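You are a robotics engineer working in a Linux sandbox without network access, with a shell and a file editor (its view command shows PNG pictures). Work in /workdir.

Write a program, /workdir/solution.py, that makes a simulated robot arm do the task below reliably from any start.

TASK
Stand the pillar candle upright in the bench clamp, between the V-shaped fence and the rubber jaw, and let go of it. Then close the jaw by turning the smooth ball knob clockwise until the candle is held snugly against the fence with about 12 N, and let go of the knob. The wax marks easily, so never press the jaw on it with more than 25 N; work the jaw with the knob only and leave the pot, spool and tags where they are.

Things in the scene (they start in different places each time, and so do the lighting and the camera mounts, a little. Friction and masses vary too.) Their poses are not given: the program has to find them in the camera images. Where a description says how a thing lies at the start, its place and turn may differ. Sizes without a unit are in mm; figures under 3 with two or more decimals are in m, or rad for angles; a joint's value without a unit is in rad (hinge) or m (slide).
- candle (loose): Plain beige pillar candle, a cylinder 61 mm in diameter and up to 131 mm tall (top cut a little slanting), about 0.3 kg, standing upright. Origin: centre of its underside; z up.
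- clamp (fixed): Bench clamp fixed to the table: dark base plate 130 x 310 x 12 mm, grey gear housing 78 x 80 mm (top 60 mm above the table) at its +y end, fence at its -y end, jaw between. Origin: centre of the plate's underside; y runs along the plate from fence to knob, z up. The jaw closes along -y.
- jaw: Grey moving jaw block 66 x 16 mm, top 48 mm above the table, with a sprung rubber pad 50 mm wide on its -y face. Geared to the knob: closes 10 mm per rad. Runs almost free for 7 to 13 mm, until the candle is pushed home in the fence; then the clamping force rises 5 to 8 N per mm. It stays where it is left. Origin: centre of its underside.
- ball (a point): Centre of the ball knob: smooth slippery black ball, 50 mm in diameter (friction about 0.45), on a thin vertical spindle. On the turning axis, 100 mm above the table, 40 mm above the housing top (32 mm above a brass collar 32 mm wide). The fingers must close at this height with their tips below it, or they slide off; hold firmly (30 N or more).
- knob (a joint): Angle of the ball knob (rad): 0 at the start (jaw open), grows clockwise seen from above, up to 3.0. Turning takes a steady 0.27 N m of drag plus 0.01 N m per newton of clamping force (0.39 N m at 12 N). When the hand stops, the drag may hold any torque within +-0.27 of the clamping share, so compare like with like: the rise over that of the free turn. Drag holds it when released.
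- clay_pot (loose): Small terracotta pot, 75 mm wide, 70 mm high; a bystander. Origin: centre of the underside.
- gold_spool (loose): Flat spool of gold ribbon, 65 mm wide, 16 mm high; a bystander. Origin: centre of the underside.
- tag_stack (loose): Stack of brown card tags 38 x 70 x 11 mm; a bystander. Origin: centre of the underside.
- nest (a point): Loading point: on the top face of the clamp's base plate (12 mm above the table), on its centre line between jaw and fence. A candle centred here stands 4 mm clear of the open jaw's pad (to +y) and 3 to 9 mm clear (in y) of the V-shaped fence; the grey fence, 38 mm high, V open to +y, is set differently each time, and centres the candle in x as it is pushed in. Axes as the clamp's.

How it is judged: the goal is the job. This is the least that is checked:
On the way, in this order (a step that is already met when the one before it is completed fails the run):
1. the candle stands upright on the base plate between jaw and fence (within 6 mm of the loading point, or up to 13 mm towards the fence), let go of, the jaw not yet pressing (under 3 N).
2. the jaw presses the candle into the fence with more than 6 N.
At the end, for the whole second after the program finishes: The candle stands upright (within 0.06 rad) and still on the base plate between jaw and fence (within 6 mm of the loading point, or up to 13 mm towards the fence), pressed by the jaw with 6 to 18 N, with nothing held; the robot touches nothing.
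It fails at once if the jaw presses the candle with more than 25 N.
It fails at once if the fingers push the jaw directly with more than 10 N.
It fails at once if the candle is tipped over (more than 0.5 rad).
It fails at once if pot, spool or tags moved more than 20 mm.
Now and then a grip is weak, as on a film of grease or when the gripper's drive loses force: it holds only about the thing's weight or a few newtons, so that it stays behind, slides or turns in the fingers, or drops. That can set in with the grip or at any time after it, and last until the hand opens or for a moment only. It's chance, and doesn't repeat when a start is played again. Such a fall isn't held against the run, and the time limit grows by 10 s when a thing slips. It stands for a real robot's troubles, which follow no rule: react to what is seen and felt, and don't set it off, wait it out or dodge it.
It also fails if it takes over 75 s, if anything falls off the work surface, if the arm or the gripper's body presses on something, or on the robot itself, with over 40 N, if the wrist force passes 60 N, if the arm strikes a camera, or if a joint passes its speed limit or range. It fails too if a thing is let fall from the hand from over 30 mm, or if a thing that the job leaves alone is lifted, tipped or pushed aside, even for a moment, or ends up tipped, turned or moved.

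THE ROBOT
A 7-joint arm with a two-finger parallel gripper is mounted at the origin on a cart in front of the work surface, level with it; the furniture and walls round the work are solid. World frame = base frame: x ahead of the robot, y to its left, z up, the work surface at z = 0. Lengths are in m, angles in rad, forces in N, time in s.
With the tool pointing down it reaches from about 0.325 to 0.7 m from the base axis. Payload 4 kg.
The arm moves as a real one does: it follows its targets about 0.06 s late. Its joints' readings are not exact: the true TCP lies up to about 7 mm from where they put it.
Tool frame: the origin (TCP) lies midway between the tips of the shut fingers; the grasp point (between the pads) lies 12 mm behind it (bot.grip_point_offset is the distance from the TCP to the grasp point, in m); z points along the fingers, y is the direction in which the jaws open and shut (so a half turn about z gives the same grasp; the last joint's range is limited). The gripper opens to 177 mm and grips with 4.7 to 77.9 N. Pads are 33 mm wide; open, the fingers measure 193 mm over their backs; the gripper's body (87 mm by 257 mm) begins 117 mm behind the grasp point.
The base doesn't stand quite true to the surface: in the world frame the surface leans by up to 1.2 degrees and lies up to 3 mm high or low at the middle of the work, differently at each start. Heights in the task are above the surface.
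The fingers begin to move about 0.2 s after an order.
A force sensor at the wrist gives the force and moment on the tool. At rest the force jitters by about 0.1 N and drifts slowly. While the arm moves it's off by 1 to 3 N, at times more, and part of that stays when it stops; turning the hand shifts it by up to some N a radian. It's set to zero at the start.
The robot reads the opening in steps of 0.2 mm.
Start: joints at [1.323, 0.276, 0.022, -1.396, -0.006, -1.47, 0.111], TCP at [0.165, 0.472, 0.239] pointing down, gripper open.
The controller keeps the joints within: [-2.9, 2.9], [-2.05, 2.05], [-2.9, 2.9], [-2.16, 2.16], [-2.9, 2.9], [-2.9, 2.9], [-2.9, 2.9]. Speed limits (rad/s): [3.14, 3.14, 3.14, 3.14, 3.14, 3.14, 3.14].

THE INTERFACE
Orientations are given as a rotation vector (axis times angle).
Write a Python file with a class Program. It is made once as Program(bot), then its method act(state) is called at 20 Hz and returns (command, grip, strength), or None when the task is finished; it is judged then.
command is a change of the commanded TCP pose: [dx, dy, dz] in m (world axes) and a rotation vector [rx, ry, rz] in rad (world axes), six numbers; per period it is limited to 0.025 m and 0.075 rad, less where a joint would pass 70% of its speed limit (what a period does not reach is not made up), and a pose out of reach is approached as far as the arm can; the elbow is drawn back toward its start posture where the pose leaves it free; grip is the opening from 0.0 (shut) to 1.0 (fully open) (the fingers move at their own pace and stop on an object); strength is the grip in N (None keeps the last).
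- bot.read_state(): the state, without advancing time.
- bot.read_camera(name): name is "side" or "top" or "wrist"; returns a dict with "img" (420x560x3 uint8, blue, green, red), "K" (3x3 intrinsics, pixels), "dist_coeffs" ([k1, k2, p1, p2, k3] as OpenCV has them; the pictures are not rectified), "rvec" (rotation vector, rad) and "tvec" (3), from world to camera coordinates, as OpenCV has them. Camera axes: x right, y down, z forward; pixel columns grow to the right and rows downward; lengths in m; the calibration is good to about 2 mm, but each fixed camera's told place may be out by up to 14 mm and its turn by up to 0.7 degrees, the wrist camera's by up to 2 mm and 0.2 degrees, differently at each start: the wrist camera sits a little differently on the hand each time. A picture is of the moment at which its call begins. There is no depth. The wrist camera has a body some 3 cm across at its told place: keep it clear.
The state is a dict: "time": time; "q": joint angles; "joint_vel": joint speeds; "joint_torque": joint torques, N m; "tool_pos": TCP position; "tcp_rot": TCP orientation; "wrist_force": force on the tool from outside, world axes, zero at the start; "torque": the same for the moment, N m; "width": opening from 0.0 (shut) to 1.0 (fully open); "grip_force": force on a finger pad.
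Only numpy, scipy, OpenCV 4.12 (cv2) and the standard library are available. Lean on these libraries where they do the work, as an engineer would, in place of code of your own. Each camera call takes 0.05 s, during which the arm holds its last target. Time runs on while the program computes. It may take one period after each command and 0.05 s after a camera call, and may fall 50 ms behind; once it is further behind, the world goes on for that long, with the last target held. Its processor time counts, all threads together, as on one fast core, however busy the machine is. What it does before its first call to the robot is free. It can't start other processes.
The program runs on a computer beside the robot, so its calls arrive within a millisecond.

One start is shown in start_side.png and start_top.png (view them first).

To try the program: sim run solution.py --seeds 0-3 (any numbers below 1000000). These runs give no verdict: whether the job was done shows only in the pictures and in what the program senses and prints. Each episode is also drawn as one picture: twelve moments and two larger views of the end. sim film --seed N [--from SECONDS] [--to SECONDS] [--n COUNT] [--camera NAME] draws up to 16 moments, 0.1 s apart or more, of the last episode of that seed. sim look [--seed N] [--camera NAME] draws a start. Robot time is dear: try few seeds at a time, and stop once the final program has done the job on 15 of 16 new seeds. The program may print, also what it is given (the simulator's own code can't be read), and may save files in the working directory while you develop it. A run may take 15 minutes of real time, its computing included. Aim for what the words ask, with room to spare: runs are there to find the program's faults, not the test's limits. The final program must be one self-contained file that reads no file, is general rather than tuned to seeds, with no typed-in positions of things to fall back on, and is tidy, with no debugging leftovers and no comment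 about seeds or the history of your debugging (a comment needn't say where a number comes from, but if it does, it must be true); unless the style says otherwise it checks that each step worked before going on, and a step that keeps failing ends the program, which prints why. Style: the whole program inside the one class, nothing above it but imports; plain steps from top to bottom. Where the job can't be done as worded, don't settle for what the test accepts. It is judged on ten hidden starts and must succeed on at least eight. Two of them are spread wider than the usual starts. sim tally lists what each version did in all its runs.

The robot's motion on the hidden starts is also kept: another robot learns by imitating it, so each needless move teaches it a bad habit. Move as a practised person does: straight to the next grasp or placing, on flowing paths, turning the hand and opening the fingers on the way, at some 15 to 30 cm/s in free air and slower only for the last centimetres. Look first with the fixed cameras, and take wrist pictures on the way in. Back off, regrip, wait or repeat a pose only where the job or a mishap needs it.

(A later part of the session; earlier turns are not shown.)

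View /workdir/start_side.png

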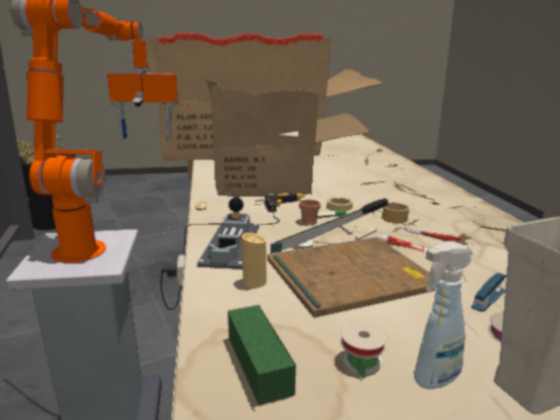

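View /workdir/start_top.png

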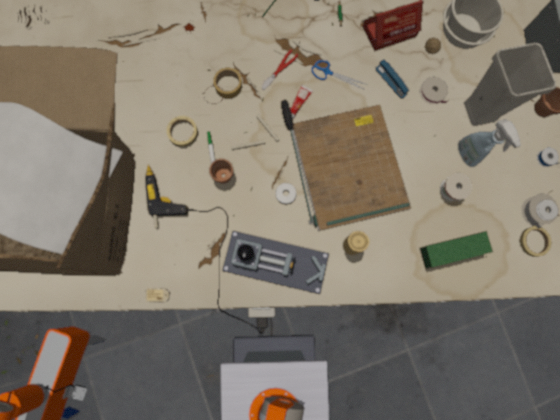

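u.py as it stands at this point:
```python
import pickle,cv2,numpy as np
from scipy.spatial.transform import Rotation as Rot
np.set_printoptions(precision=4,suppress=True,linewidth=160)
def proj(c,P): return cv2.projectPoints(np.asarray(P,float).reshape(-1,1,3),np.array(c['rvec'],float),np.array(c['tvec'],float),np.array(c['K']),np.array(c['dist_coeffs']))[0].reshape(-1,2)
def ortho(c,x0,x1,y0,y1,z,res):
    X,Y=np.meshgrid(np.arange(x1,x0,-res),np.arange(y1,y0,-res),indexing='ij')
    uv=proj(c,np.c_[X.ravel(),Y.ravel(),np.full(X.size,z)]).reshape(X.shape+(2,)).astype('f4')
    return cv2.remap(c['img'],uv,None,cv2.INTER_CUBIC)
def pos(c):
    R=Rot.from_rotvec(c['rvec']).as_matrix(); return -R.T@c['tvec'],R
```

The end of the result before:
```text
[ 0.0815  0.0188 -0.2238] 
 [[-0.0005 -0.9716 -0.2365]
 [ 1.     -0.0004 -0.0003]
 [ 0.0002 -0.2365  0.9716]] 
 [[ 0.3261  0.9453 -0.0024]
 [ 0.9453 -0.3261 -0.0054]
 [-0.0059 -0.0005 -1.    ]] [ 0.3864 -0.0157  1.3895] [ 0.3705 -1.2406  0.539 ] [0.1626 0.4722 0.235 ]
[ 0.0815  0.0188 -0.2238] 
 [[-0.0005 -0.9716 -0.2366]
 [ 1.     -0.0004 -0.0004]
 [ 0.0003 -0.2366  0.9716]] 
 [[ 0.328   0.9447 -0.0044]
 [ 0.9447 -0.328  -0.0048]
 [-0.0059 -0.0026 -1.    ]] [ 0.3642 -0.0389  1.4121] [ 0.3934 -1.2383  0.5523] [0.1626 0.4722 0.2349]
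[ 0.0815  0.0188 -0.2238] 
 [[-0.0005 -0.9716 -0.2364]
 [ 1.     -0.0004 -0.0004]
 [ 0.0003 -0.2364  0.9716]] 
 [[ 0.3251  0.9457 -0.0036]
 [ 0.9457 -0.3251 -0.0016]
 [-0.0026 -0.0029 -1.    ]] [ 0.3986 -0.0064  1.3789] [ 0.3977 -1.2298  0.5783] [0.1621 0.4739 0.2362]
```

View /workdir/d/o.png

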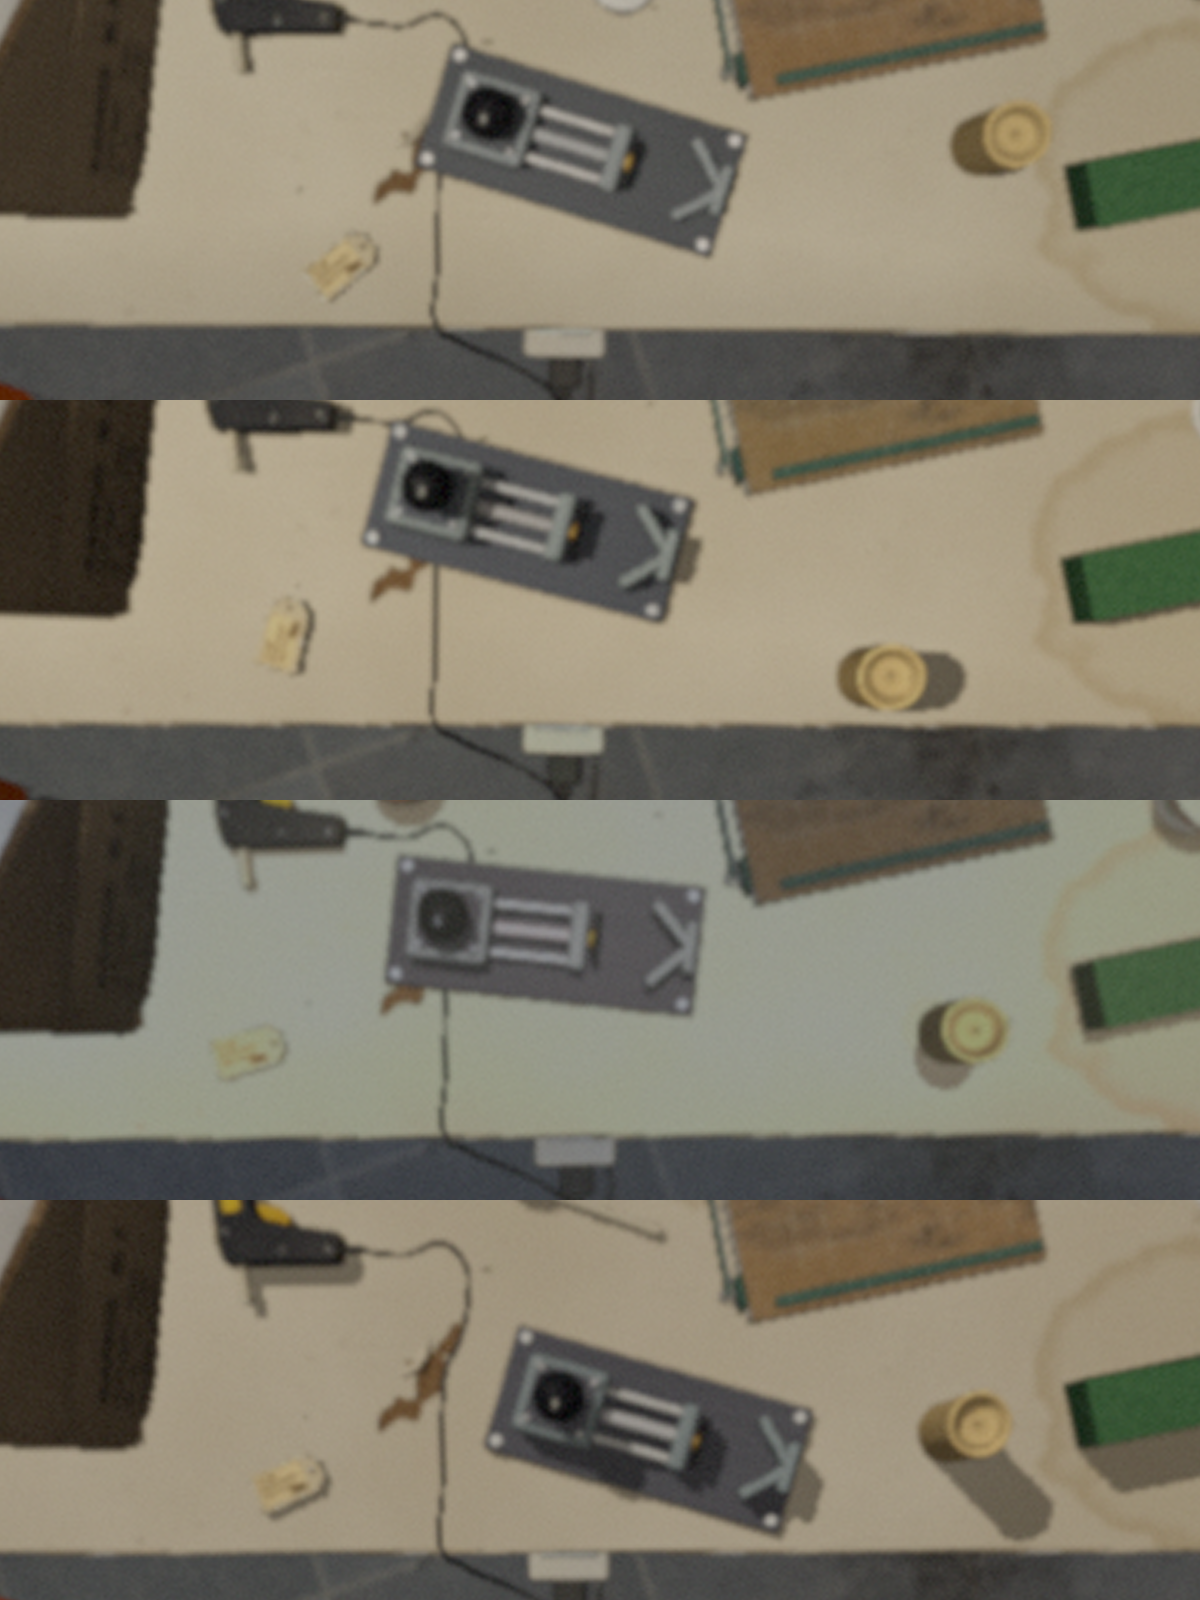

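```bash
cd /workdir; python3 -c "
from u import *
O=[];S=[]
for i in (0,2,4,5,8,9,11):
  s,c=pickle.load(open('d/g%d.pk'%i,'rb'))
  o=ortho(c['top'],0.25,0.8,-0.65,0.65,0.125,0.003).astype('f4')+4
  L=np.log(o); Lb=cv2.GaussianBlur(L,(0,0),1)
  m=np.median(Lb[20:120,100:].reshape(-1,3),0); print(np.exp(m))
  D=Lb-m
  y=(D[...,2]+D[...,1])/2-D[...,0]; r=D[...,2]-D[...,1]
  sd=c['side']['img'][150:333,100:534]
  O.append(np.hstack([o.clip(0,255),cv2.cvtColor((y*300+100).clip(0,255),8),cv2.cvtColor((r*400+100).clip(0,255),8),cv2.resize(sd,(434,o.shape[0]))]))
cv2.imwrite('d/o.png',np.vstack(O).astype('u1'))
"
```

View /workdir/d/o.png

```text
[126.5716 151.2807 163.4528]
[120.0409 151.0117 166.2895]
[141.6689 168.457  167.0171]
[133.9966 153.972  153.6469]
[137.1932 169.7125 170.6336]
[131.619  157.6626 172.9101]
[125.0599 147.9491 160.4955]
```

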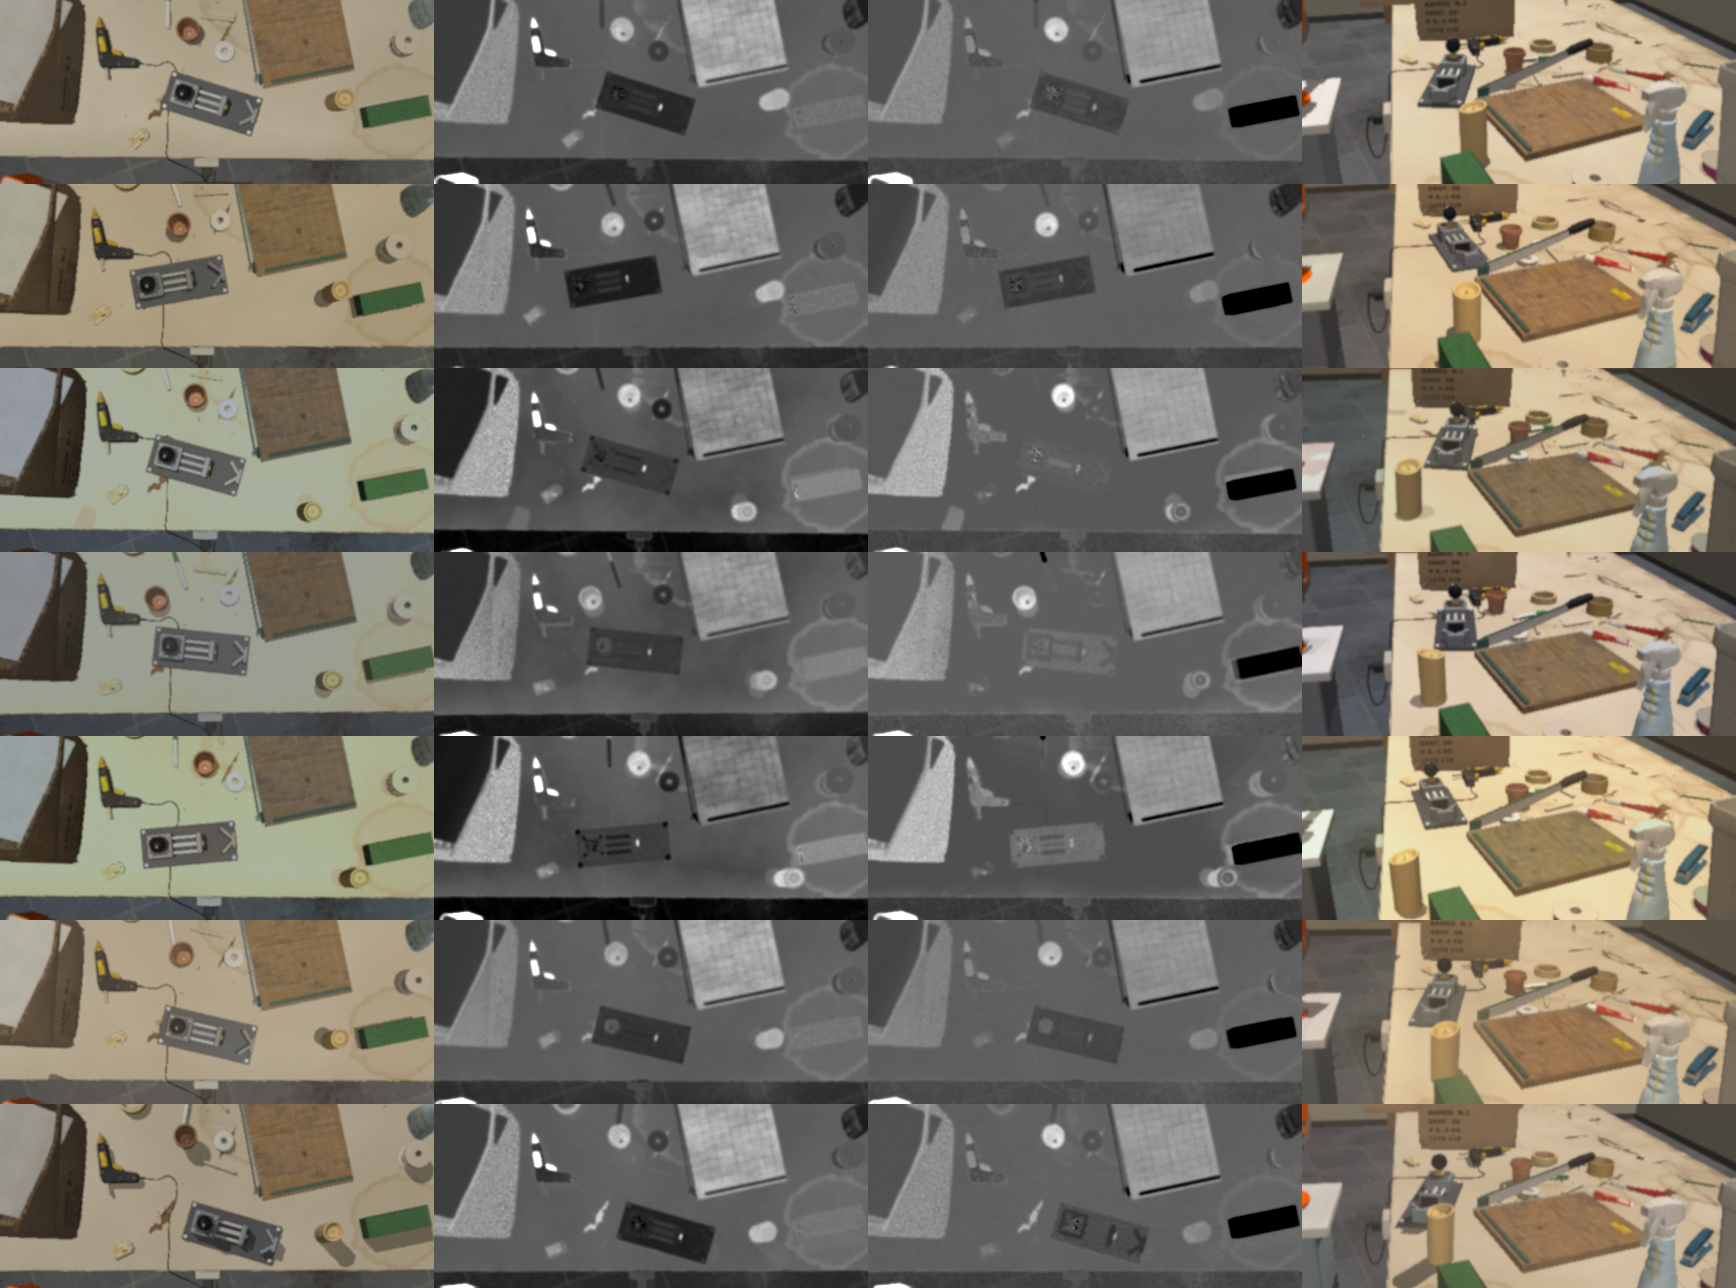

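```bash
cd /workdir; cat > coarse.py <<'E'
from u import *
import time
RES=0.004
def find_clamp(c):
    x0,x1,y0,y1=0.15,0.85,-0.6,0.6
    g=cv2.cvtColor(ortho(c,x0,x1,y0,y1,0.012,RES),6).astype('f4')
    n=48; X,Y=np.meshgrid(-np.arange(-n,n+1)*RES,-np.arange(-n,n+1)*RES,indexing='ij')
    best=(-1,)
    for a in np.radians(np.arange(0,360,6)):
        u=np.cos(a)*X+np.sin(a)*Y; v=-np.sin(a)*X+np.cos(a)*Y
        t=np.where((abs(u)<.065)&(abs(v)<.155),.5,1.)
        t[(abs(u)<.039)&(abs(v-.1)<.04)]=.65
        t[np.hypot(u,v-.1)<.026]=.15
        t[(abs(u)<.028)&(abs(v-.01)<.05)]=.75
        m=((abs(u)<.08)&(abs(v)<.17)).astype('f4')
        r=cv2.matchTemplate(g,t.astype('f4'),cv2.TM_CCOEFF_NORMED,mask=m)
        _,s,_,(j,i)=cv2.minMaxLoc(r)
        if s>best[0]: best=(s,x1-(i+n)*RES,y1-(j+n)*RES,a)
    return best
def find_candle(c):
    x0,x1,y0,y1=0.2,0.8,-0.7,0.7
    L=np.log(cv2.GaussianBlur(ortho(c,x0,x1,y0,y1,0.08,RES).astype('f4')+4,(0,0),.8))
    D=L-np.median(L[:110].reshape(-1,3),0)
    y=(D[...,2]+D[...,1])/2-D[...,0]; r=D[...,2]-D[...,1]
    f=np.clip(y,0,.3)*(r>-.08)*(r<.65*y+.03)
    n=15;R=np.hypot(*np.mgrid[-n:n+1,-n:n+1])*RES
    a=(R<.03)*1.;b=((R>.042)&(R<.058))*1.
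    s=cv2.filter2D(f.astype('f4'),-1,a/a.sum())-cv2.filter2D(np.clip(y,0,.3).astype('f4'),-1,b/b.sum())
    out=[]
    for k in range(3):
        _,v,_,(j,i)=cv2.minMaxLoc(s); out.append((v,x1-i*RES,y1-j*RES)); cv2.circle(s,(j,i),15,0,-1)
    return np.array(out)
if __name__=='__main__':
  for i in range(12):
    s,c=pickle.load(open('d/g%d.pk'%i,'rb'));t=time.time()
    print(i,np.array(find_clamp(c['top'])),find_candle(c['top']).ravel(),round(time.time()-t,2))
E
python3 coarse.py
cat coarse.py | sed '/^if __name/,$d' | sed '1d' > tmp; cat u.py tmp > explore.py; cat >> explore.py <<'E'
import os
class Program:
    def __init__(s,bot):
        s.bot=bot; s.g=s.run(); s.log=[]; s.pics=[]
    def act(s,st):
        s.st=st; s.log.append(st); return next(s.g,None)
    def snap(s):
        st=s.bot.read_state(); s.pics.append((st,s.bot.read_camera('wrist')))
    def go(s,p,yaw,T,grip,snaps=()):
        R1=Rot.from_euler('z',yaw)*Rot.from_euler('x',np.pi); p0=s.p.copy();R0=s.R; dr=(R1*R0.inv()).as_rotvec()
        n=int(T*20)
        for k in range(1,n+7):
            u=min(k/n,1);u=u*u*(3-2*u)
            q=p0+(np.array(p)-p0)*u;R=Rot.from_rotvec(dr*u)*R0
            c=np.r_[q-s.p,(R*s.R.inv()).as_rotvec()];s.p=q;s.R=R
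            yield c,grip,None
            if k in snaps: s.snap()
        s.snap()
    def run(s):
        top=s.bot.read_camera('top');side=s.bot.read_camera('side')
        _,cx,cy,a=find_clamp(top);k=find_candle(top)[0][1:]
        s.p=s.st['tool_pos'].copy();s.R=Rot.from_rotvec(s.st['tcp_rot'])
        ey=np.array([-np.sin(a),np.cos(a)]);c=np.array([cx,cy]);a=(a+np.pi)%(2*np.pi)-np.pi
        yield from s.go([cx,cy,.235],a,2.5,.6,(30,40))
        yield from s.go([*k,.22],a,2,.6,(10,30))
        yield from s.go([*k,.165],a,1,.6)
        yield from s.go([*(c-.08*ey),.165],a,2,.6)
        yield from s.go([*(c-.08*ey),.11],a,1,.6)
        yield from s.go([*(c-.08*ey),.165],a,1,.6)
        yield from s.go([*(c+.1*ey),.165],a,1.2,.6)
        yield from s.go([*(c+.1*ey),.165],a+.8,1.2,.6)
        yield from s.go([*(c+.1*ey),.165],a-.8,4,.6)
        n=len([f for f in os.listdir('/workdir/d') if f.startswith('e')])
        pickle.dump((s.log,s.pics,top,side,(cx,cy,a,k)),open('/workdir/d/e%d.pk'%n,'wb'))
E
```

```text
0 [0.8205 0.502  0.02   5.969 ] [ 0.2331  0.504  -0.38    0.1897  0.24    0.576   0.151   0.584  -0.168 ] 0.4
1 [0.734 0.53  0.072 5.969] [ 0.2597  0.372  -0.272   0.1974  0.248   0.58    0.1446  0.592  -0.164 ] 0.4
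2 [0.7989 0.518  0.124  0.2094] [ 0.2403  0.48   -0.372   0.1912  0.2     0.58    0.1452  0.572  -0.148 ] 0.4
3 [0.8301 0.478  0.024  0.    ] [ 0.2658  0.376  -0.296   0.1875  0.236   0.564   0.153   0.58   -0.176 ] 0.4
4 [0.7986 0.518  0.068  5.969 ] [ 0.2667  0.368  -0.288   0.1784  0.22    0.576   0.1522  0.724   0.436 ] 0.4
5 [0.8257 0.514  0.056  6.1785] [ 0.2342  0.416  -0.352   0.1862  0.224   0.572   0.1404  0.456   0.68  ] 0.4
6 [0.8293 0.478  0.048  6.0737] [ 0.2083  0.476  -0.392   0.189   0.24    0.576   0.1461  0.66    0.336 ] 0.4
7 [0.8352 0.462  0.148  6.0737] [ 0.2343  0.508  -0.368   0.1972  0.232   0.572   0.1411  0.664   0.344 ] 0.41
8 [0.8407 0.486  0.092  0.1047] [ 0.2057  0.376  -0.428   0.1906  0.232   0.564   0.143   0.66    0.336 ] 0.4
9 [0.8121 0.462  0.036  6.0737] [ 0.223   0.444  -0.368   0.1866  0.228   0.58    0.1276  0.66    0.348 ] 0.4
10 [0.8042 0.47   0.164  0.1047] [ 0.2474  0.492  -0.356   0.1919  0.248   0.576   0.1407  0.676   0.344 ] 0.39
11 [ 0.7817  0.418  -0.052   5.969 ] [ 0.2622  0.42   -0.348   0.1824  0.22    0.564   0.151   0.56   -0.164 ] 0.39
```

```bash
cd /workdir; sim run explore.py --seeds 0; sim run explore.py --seeds 8; sim run explore.py --seeds 11;  cat > sheet.py <<'E'
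import sys
from u import *
def sheet(I,f,w=4,sc=1):
    I=list(I)
    while len(I)%w:I.append(I[0]*0)
    cv2.imwrite(f,cv2.resize(np.vstack([np.hstack(I[r:r+w]) for r in range(0,len(I),w)]),None,fx=sc,fy=sc,interpolation=cv2.INTER_AREA))
E
python3 -c "
from sheet import *
for i in range(3):
  d=pickle.load(open('d/e%d.pk'%i,'rb')); sheet([c['img'] for s,c in d[1][:12]],'d/s%d.png'%i,3)
"
```

View /workdir/d/s0.png

View /workdir/d/s1.png

View /workdir/d/s2.png

```text
seed 0: ran (21.01 s, 0.36 s of it while the program computed)
  peaks (forces smoothed over 0.04 s; joint_speed as a share of its limit): {'wrist_N': 7.1, 'joint_speed': 0.31}
seed 0 drawn, picture: /workdir/pics/film_13_0.png
1 run
seed 8: ran (21.04 s, 0.39 s of it while the program computed)
  peaks (forces smoothed over 0.04 s; joint_speed as a share of its limit): {'wrist_N': 6.34, 'joint_speed': 0.31}
seed 8 drawn, picture: /workdir/pics/film_14_8.png
1 run
seed 11: ran (21.02 s, 0.38 s of it while the program computed)
  peaks (forces smoothed over 0.04 s; joint_speed as a share of its limit): {'wrist_N': 7.39, 'joint_speed': 0.32}
seed 11 drawn, picture: /workdir/pics/film_15_11.png
1 run
```

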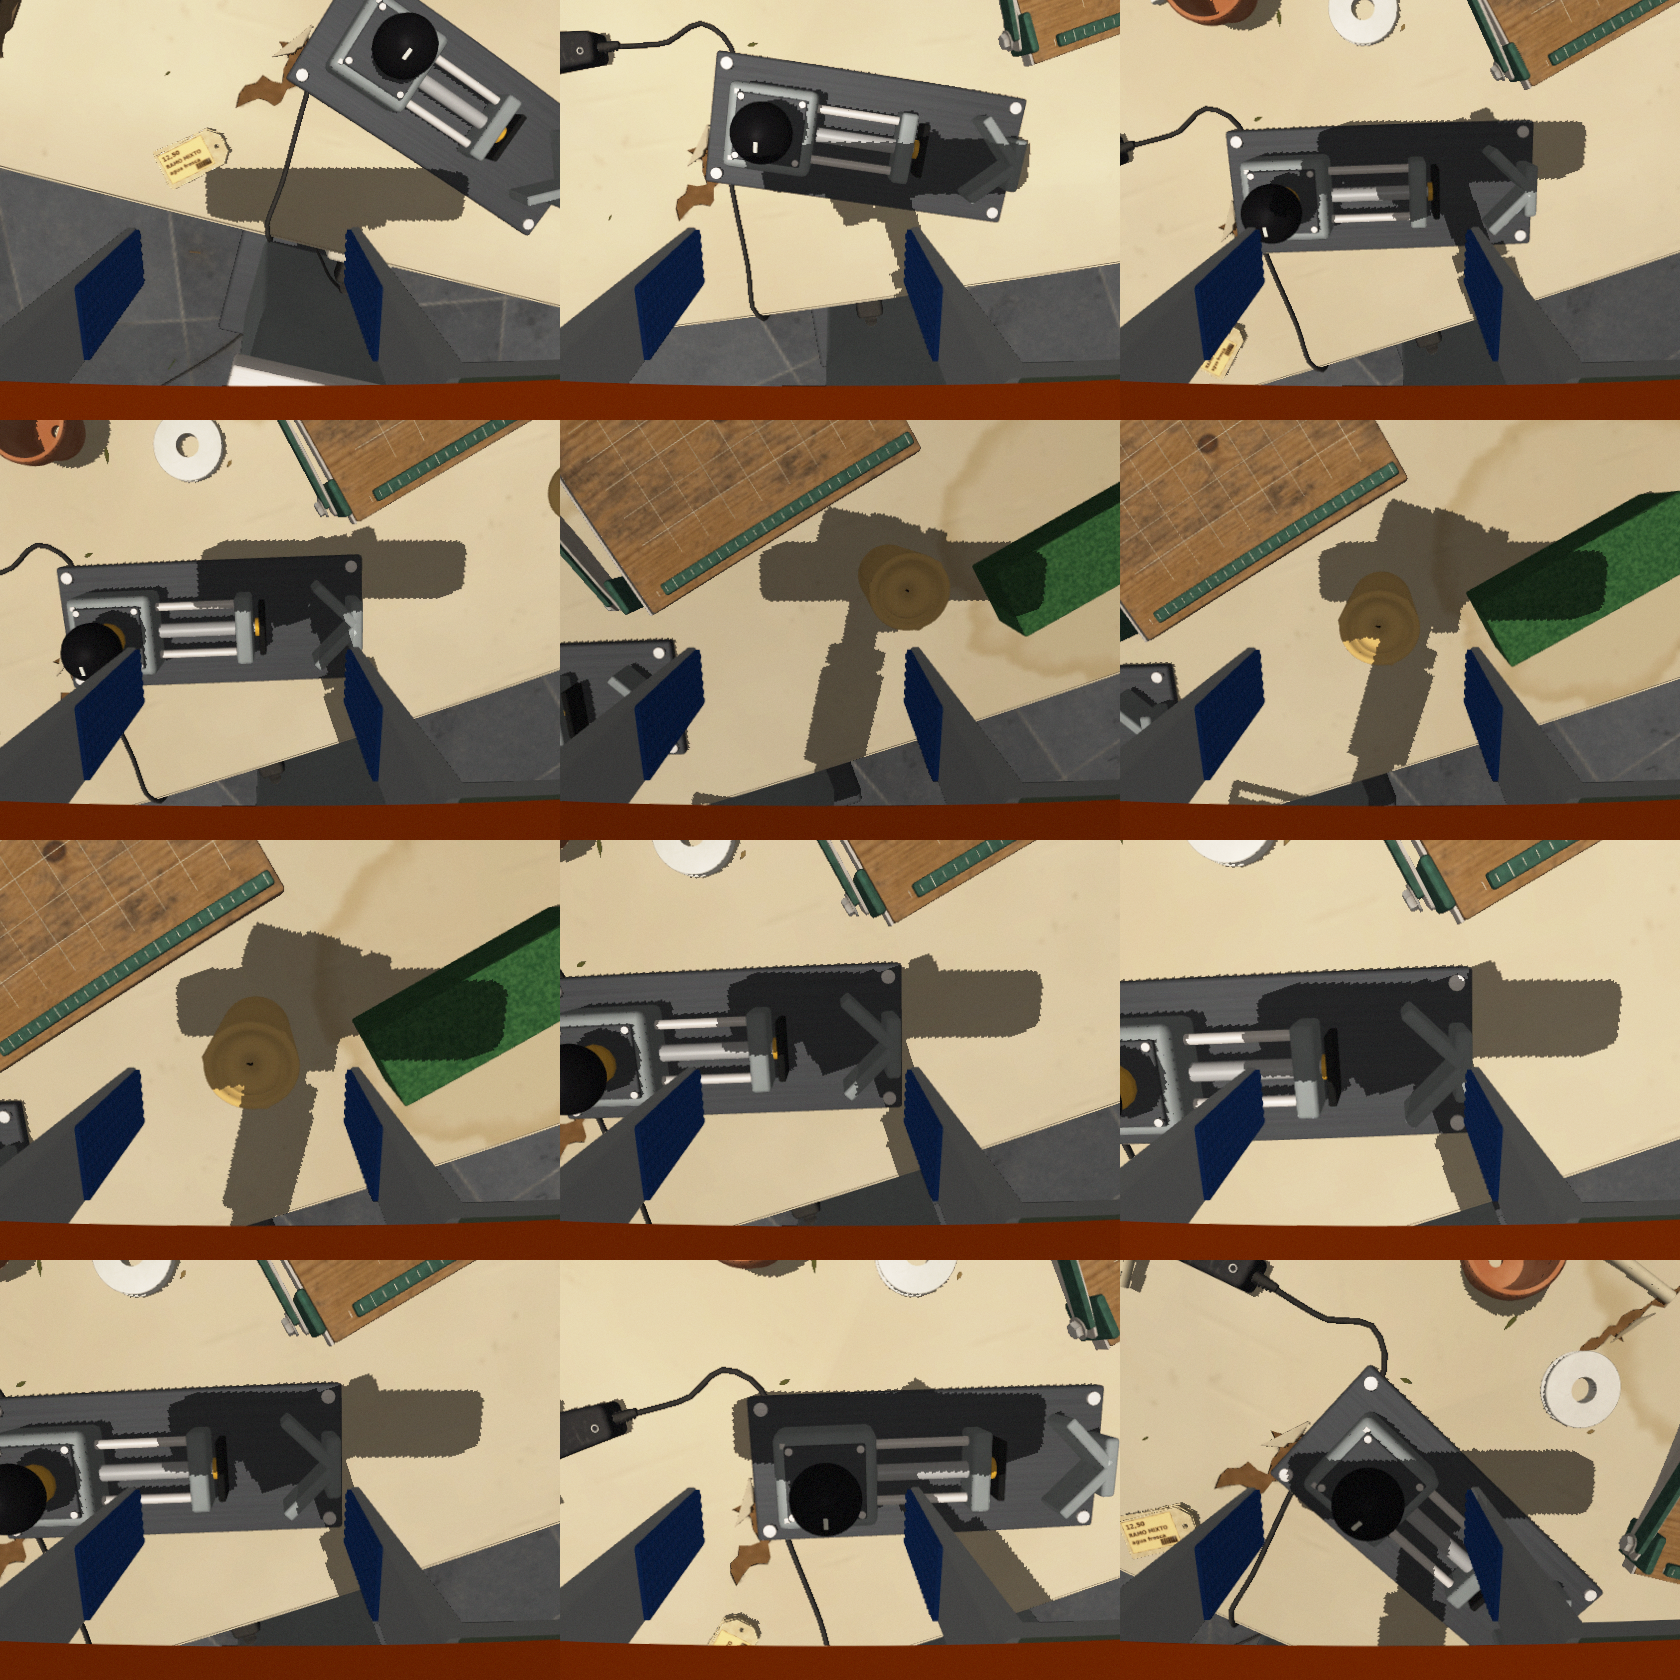

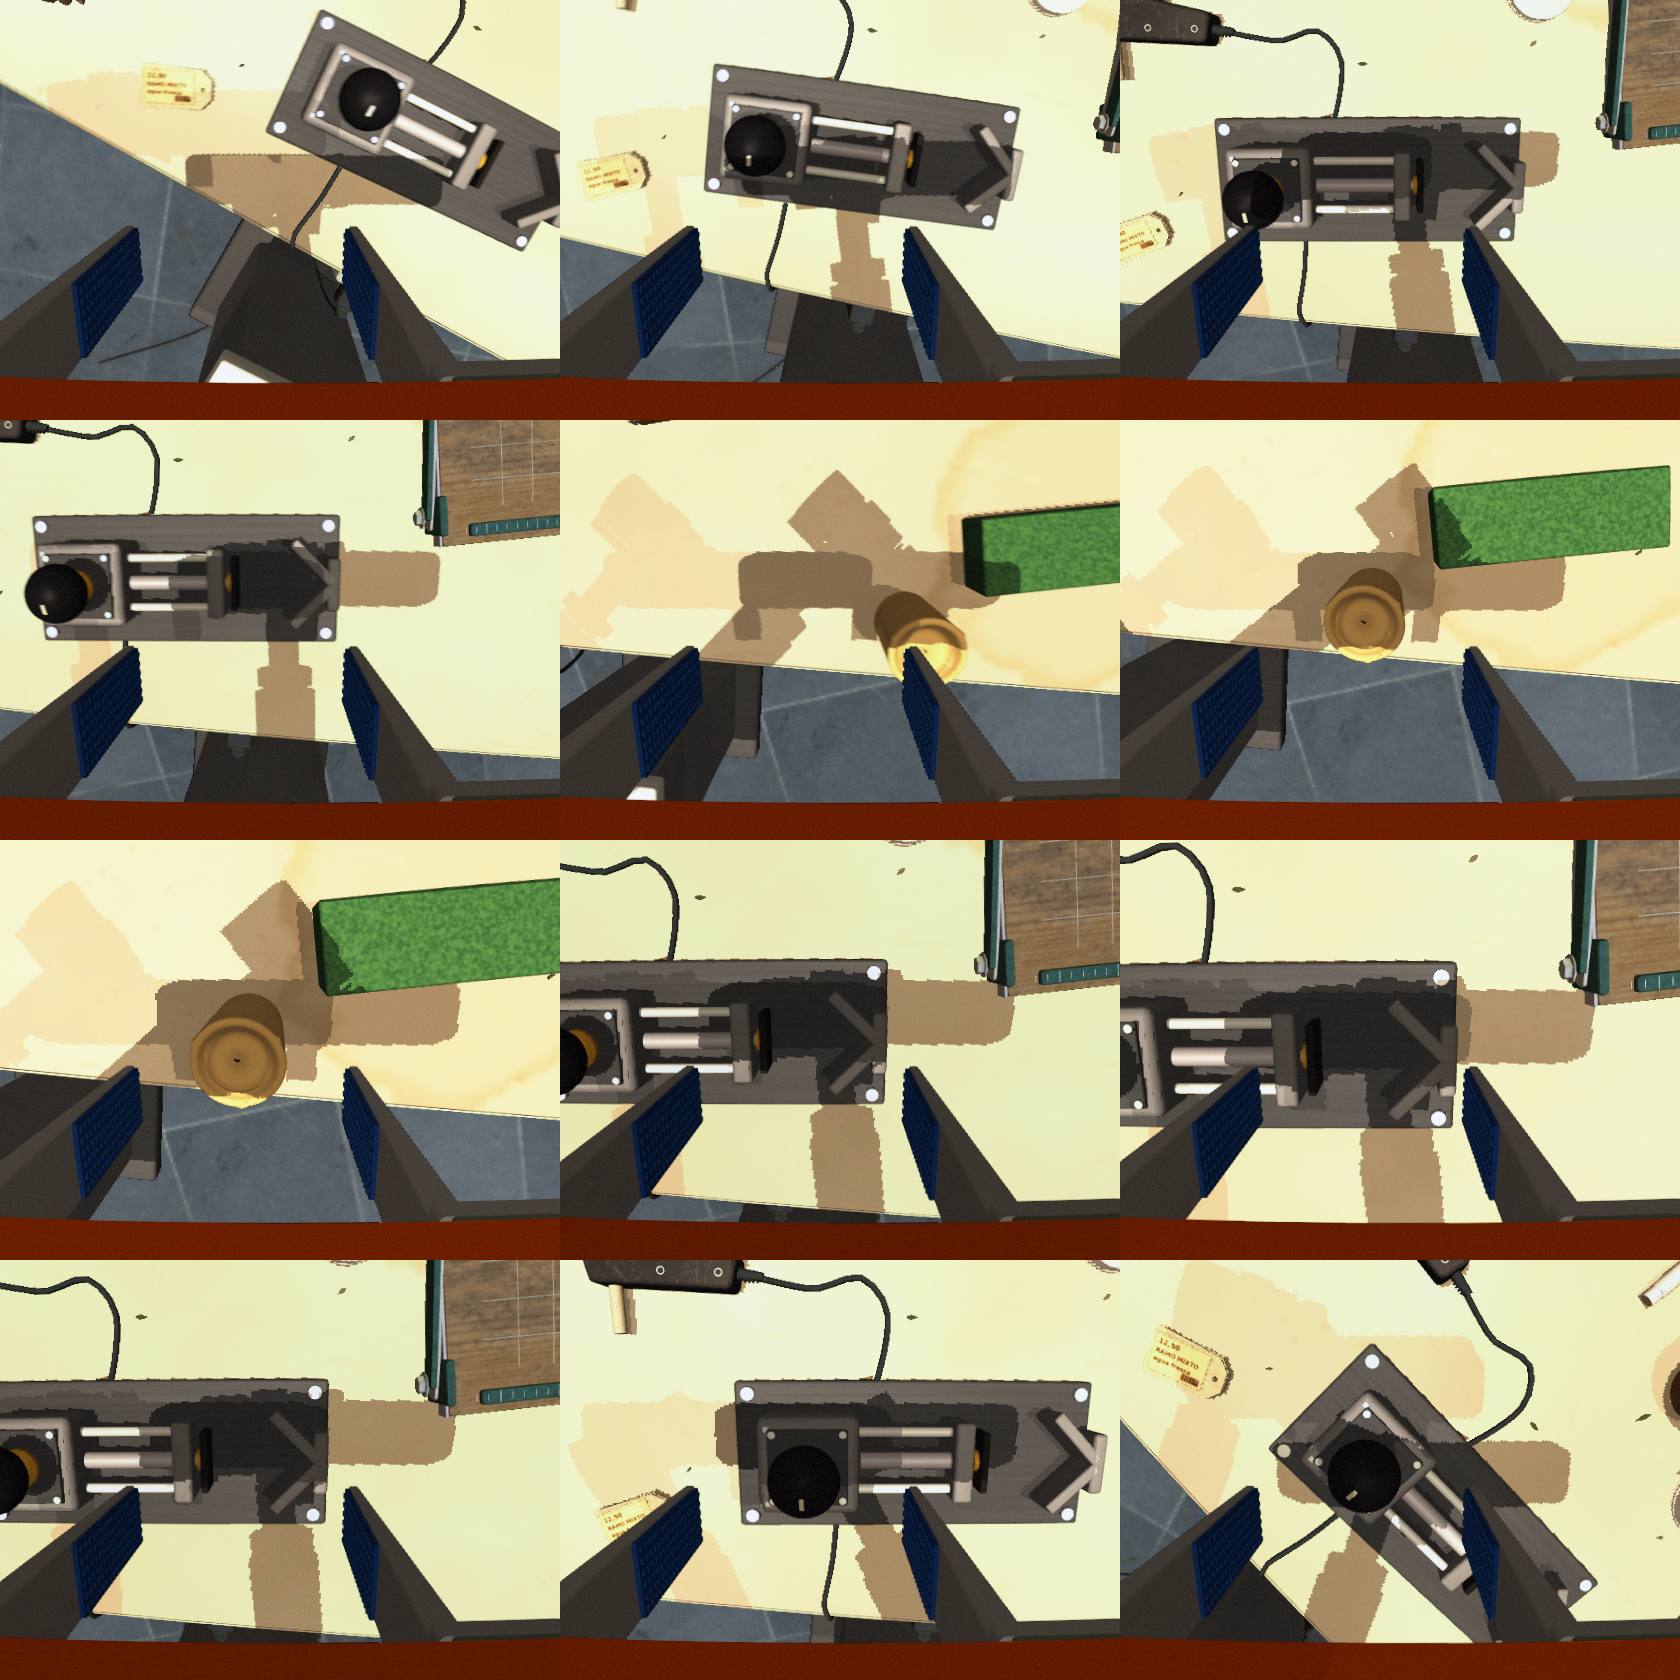

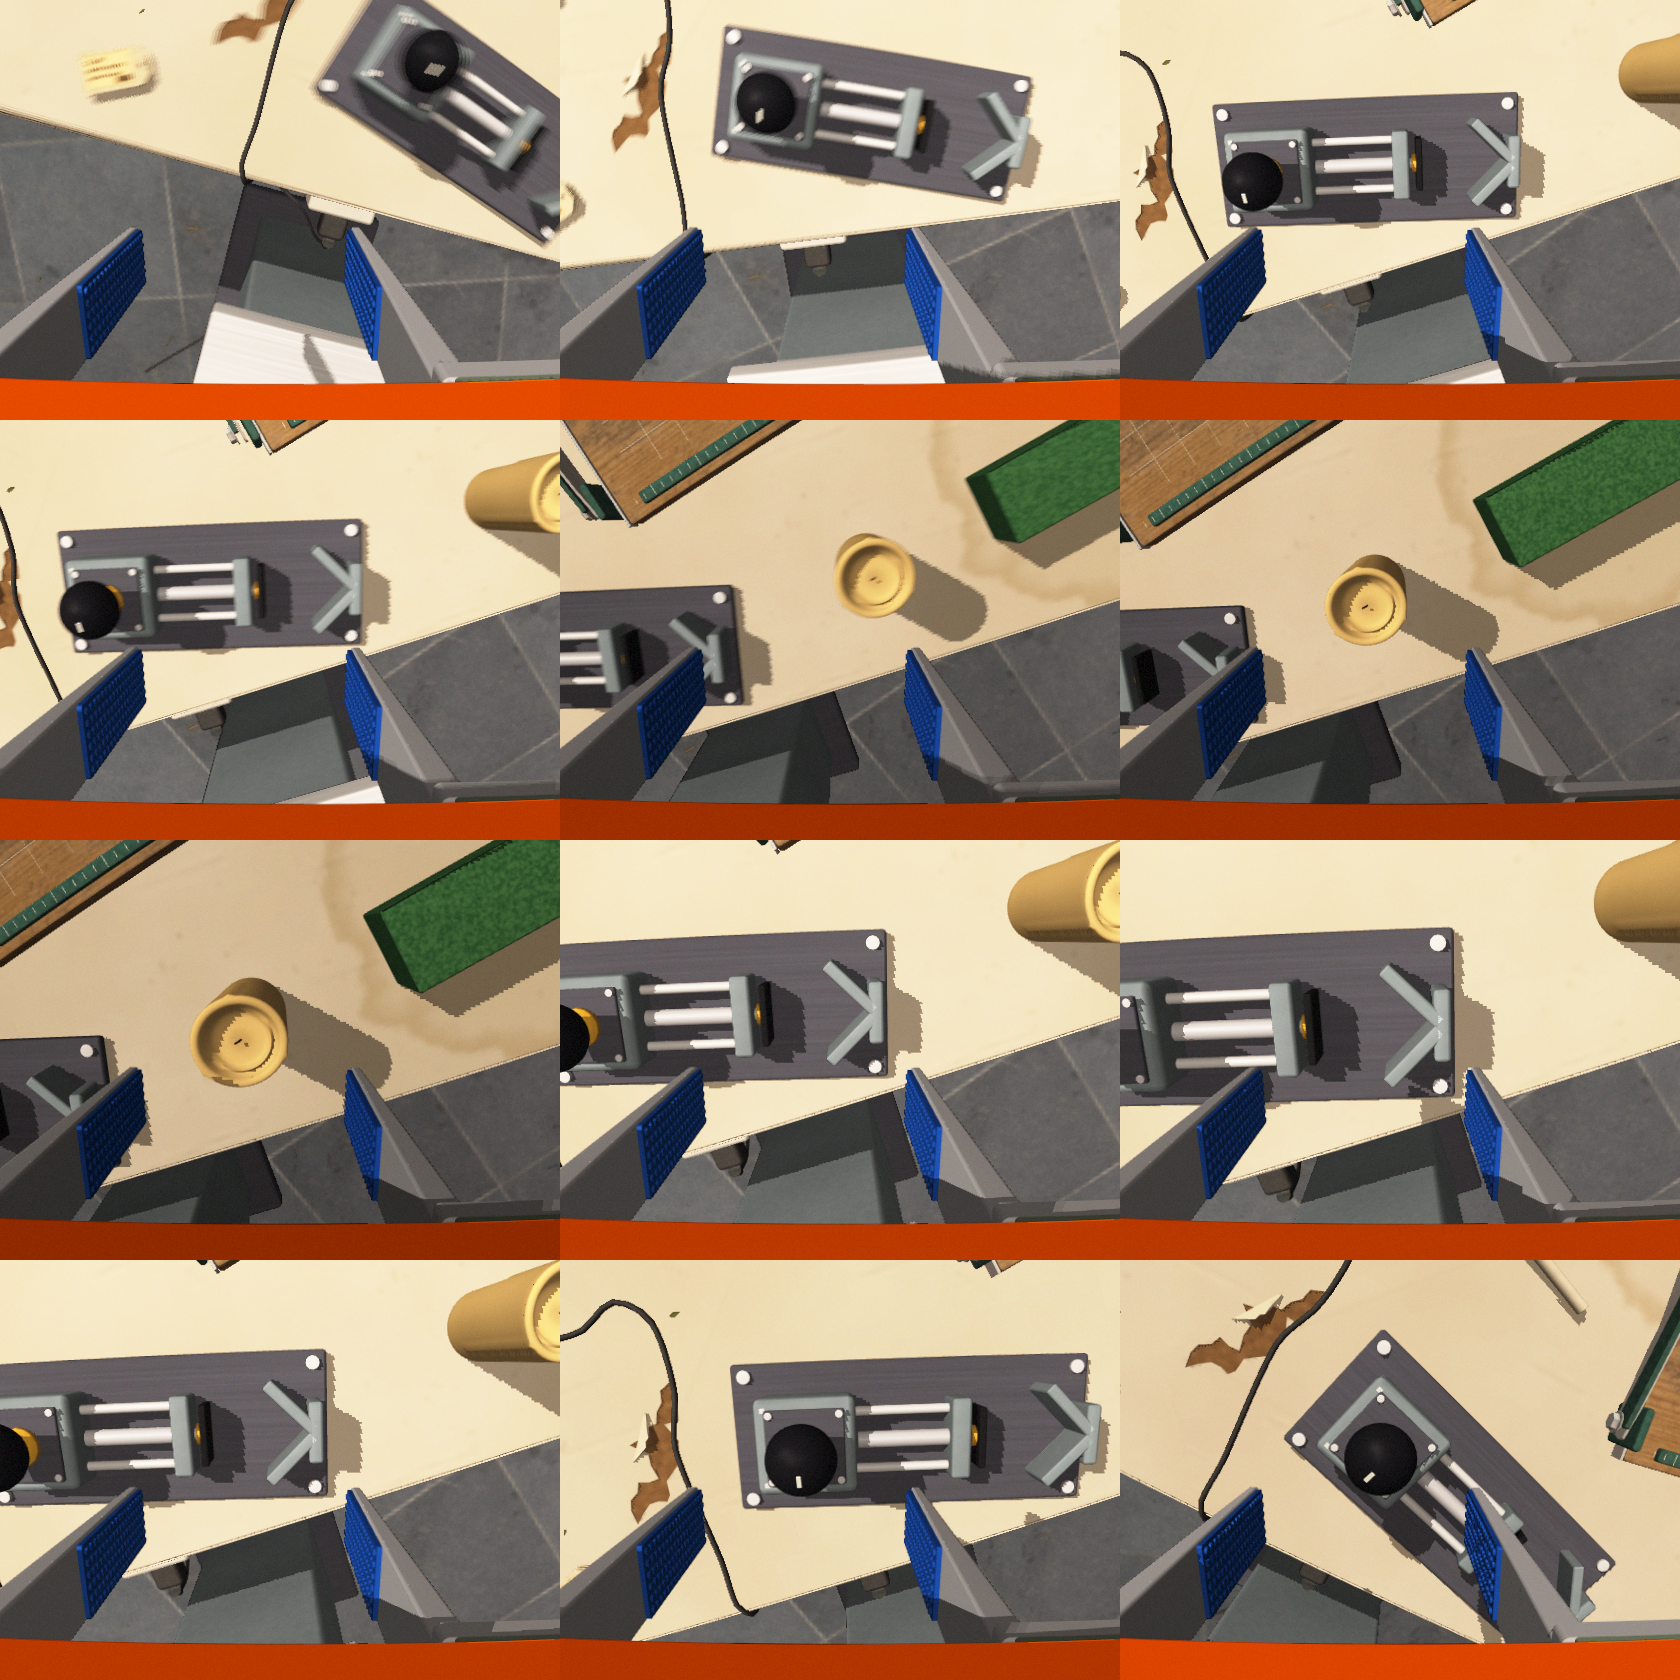

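```bash
cd /workdir; cat > cal.py <<'E'
from sheet import *
from scipy.optimize import least_squares
def blobs(c,P,rad,win):
    g=np.log(cv2.cvtColor(c['img'],6).astype('f4')+8); out=[]
    p,R=pos(c)
    for X,uv in zip(P,proj(c,P)):
        r=rad*446/(R@(X-p))[2]; n=int(r*1.6)+1
        d=np.hypot(*np.mgrid[-n:n+1,-n:n+1]); t=np.clip(r+.5-d,0,1).astype('f4')
        u,v=np.round(uv).astype(int); w=win+n
        G=cv2.getRectSubPix(g,(2*w+1,2*w+1),(float(u),float(v)))
        m=cv2.matchTemplate(G,t,cv2.TM_CCOEFF_NORMED,mask=(d<=n).astype('f4')); _,s,_,(j,i)=cv2.minMaxLoc(m)
        if 0<i<2*win and 0<j<2*win and s>.7:
            f=lambda a,b,c:(a-c)/2/(a-2*b+c)
            out.append((u+j-win+f(*m[i,j-1:j+2]),v+i-win+f(*m[i-1:i+2,j]),s))
        else: out.append((np.nan,np.nan,s))
    return np.array(out)
if __name__=='__main__':
  O=[]
  for e in range(3):
    log,pics,top,side,(cx,cy,a,k)=pickle.load(open('d/e%d.pk'%e,'rb'))
    S=np.array([[x*.054,y*.144,.014] for x in(-1,1) for y in(-1,1)])
    Rc=Rot.from_euler('z',a);t=np.array([cx,cy,0])
    for i in (2,1,3,10,12,0):
        c=pics[i][1]; B=blobs(c,Rc.apply(S)+t,.006,22 if i==2 else 8); ok=~np.isnan(B[:,0])
        if ok.sum()<3: print('no',B);continue
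        f=lambda x:np.r_[(proj(c,Rot.from_rotvec(x[3:]).apply(S[ok])+x[:3])-B[ok,:2]).ravel(),x[3:5]*5]
        r=least_squares(f,np.r_[t,0,0,a]); print(e,i,r.x,np.abs(r.fun).max().round(2),B[:,2].round(2),pics[i][0]['joint_vel'].std().round(2))
        t=r.x[:3];Rc=Rot.from_rotvec(r.x[3:])
        if i in (2,10) and e>0:
          for z in (.012,.046):
            X,Y=np.meshgrid(np.arange(.075,-.075,-.0004),np.arange(.17,-.17,-.0004),indexing='ij')
            uv=proj(c,Rc.apply(np.c_[X.ravel(),Y.ravel(),np.full(X.size,z)])+t).reshape(X.shape+(2,)).astype('f4')
            o=cv2.remap(c['img'],uv,None,cv2.INTER_CUBIC); o=((o/255.)**.6*255).astype('u1')
            for y in np.arange(-.16,.161,.01): cv2.line(o,(int((.17-y)/.0004),180),(int((.17-y)/.0004),195),(0,0,255) if round(y*100)%5==0 else (0,255,0))
            cv2.rectangle(o,(int(.015/.0004),25),(int(.325/.0004),350),(255,0,0))
            O.append(o)
  sheet(O,'d/o.png',2)
E
python3 cal.py
```

View /workdir/d/o.png

```text
0 2 [ 0.4974  0.0251  0.0012 -0.0016 -0.0038 -0.2801] 0.02 [0.89 0.6  0.97 0.93] 0.06
0 1 [ 0.4969  0.0245  0.002   0.0279  0.0006 -0.282 ] 0.38 [0.88 0.94 0.96 0.96] 0.26
no [[     nan      nan   0.1649]
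 [     nan      nan   0.3094]
 [350.6018 145.9998   0.9736]
 [ 66.0799 157.9865   0.9214]]
0 10 [ 0.496   0.0246  0.0015  0.032   0.0047 -0.2851] 0.27 [0.75 0.93 0.88 0.98] 0.01
0 12 [ 0.4968  0.0244  0.0017  0.0315 -0.0105 -0.2856] 0.16 [0.93 0.93 0.07 0.92] 0.02
no [[527.5937 223.5616   0.7549]
 [301.4865  74.4193   0.9284]
 [     nan      nan   0.2958]
 [     nan      nan   0.2935]]
1 2 [ 0.4881  0.1066 -0.0012 -0.0252 -0.0088  0.1038] 0.13 [0.86 0.66 0.9  0.93] 0.05
1 1 [ 0.4879  0.1053 -0.0009  0.0045  0.0055  0.0992] 0.29 [0.87 0.91 0.91 0.97] 0.21
1 3 [ 0.4877  0.1047 -0.0008 -0.0078  0.0081  0.1029] 0.4 [0.88 0.71 0.97 0.86] 0.21
1 10 [ 0.4866  0.1065 -0.0009  0.007   0.0108  0.0995] 0.32 [0.7  0.89 0.82 0.84] 0.02
1 12 [ 0.4873  0.1056 -0.0008  0.0165 -0.0015  0.0973] 0.08 [0.9  0.88 0.17 0.93] 0.02
1 0 [ 0.4869  0.1054  0.0003  0.0105 -0.0009  0.0983] 0.05 [0.72 0.96 0.36 0.95] 0.22
no [[     nan      nan   0.4884]
 [114.6855 217.7789   0.7934]
 [     nan      nan   0.5799]
 [101.7118 114.4301   0.8667]]
no [[   nan    nan 0.428 ]
 [   nan    nan 0.3063]
 [   nan    nan 0.356 ]
 [   nan    nan 0.6217]]
no [[   nan    nan 0.4198]
 [   nan    nan 0.3277]
 [   nan    nan 0.4246]
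 [   nan    nan 0.5235]]
no [[   nan    nan 0.253 ]
 [   nan    nan 0.3252]
 [   nan    nan 0.4258]
 [   nan    nan 0.3523]]
no [[   nan    nan 0.3232]
 [   nan    nan 0.3393]
 [   nan    nan 0.0786]
 [   nan    nan 0.4797]]
no [[   nan    nan 0.4359]
 [   nan    nan 0.3326]
 [   nan    nan 0.3783]
 [   nan    nan 0.4168]]
```

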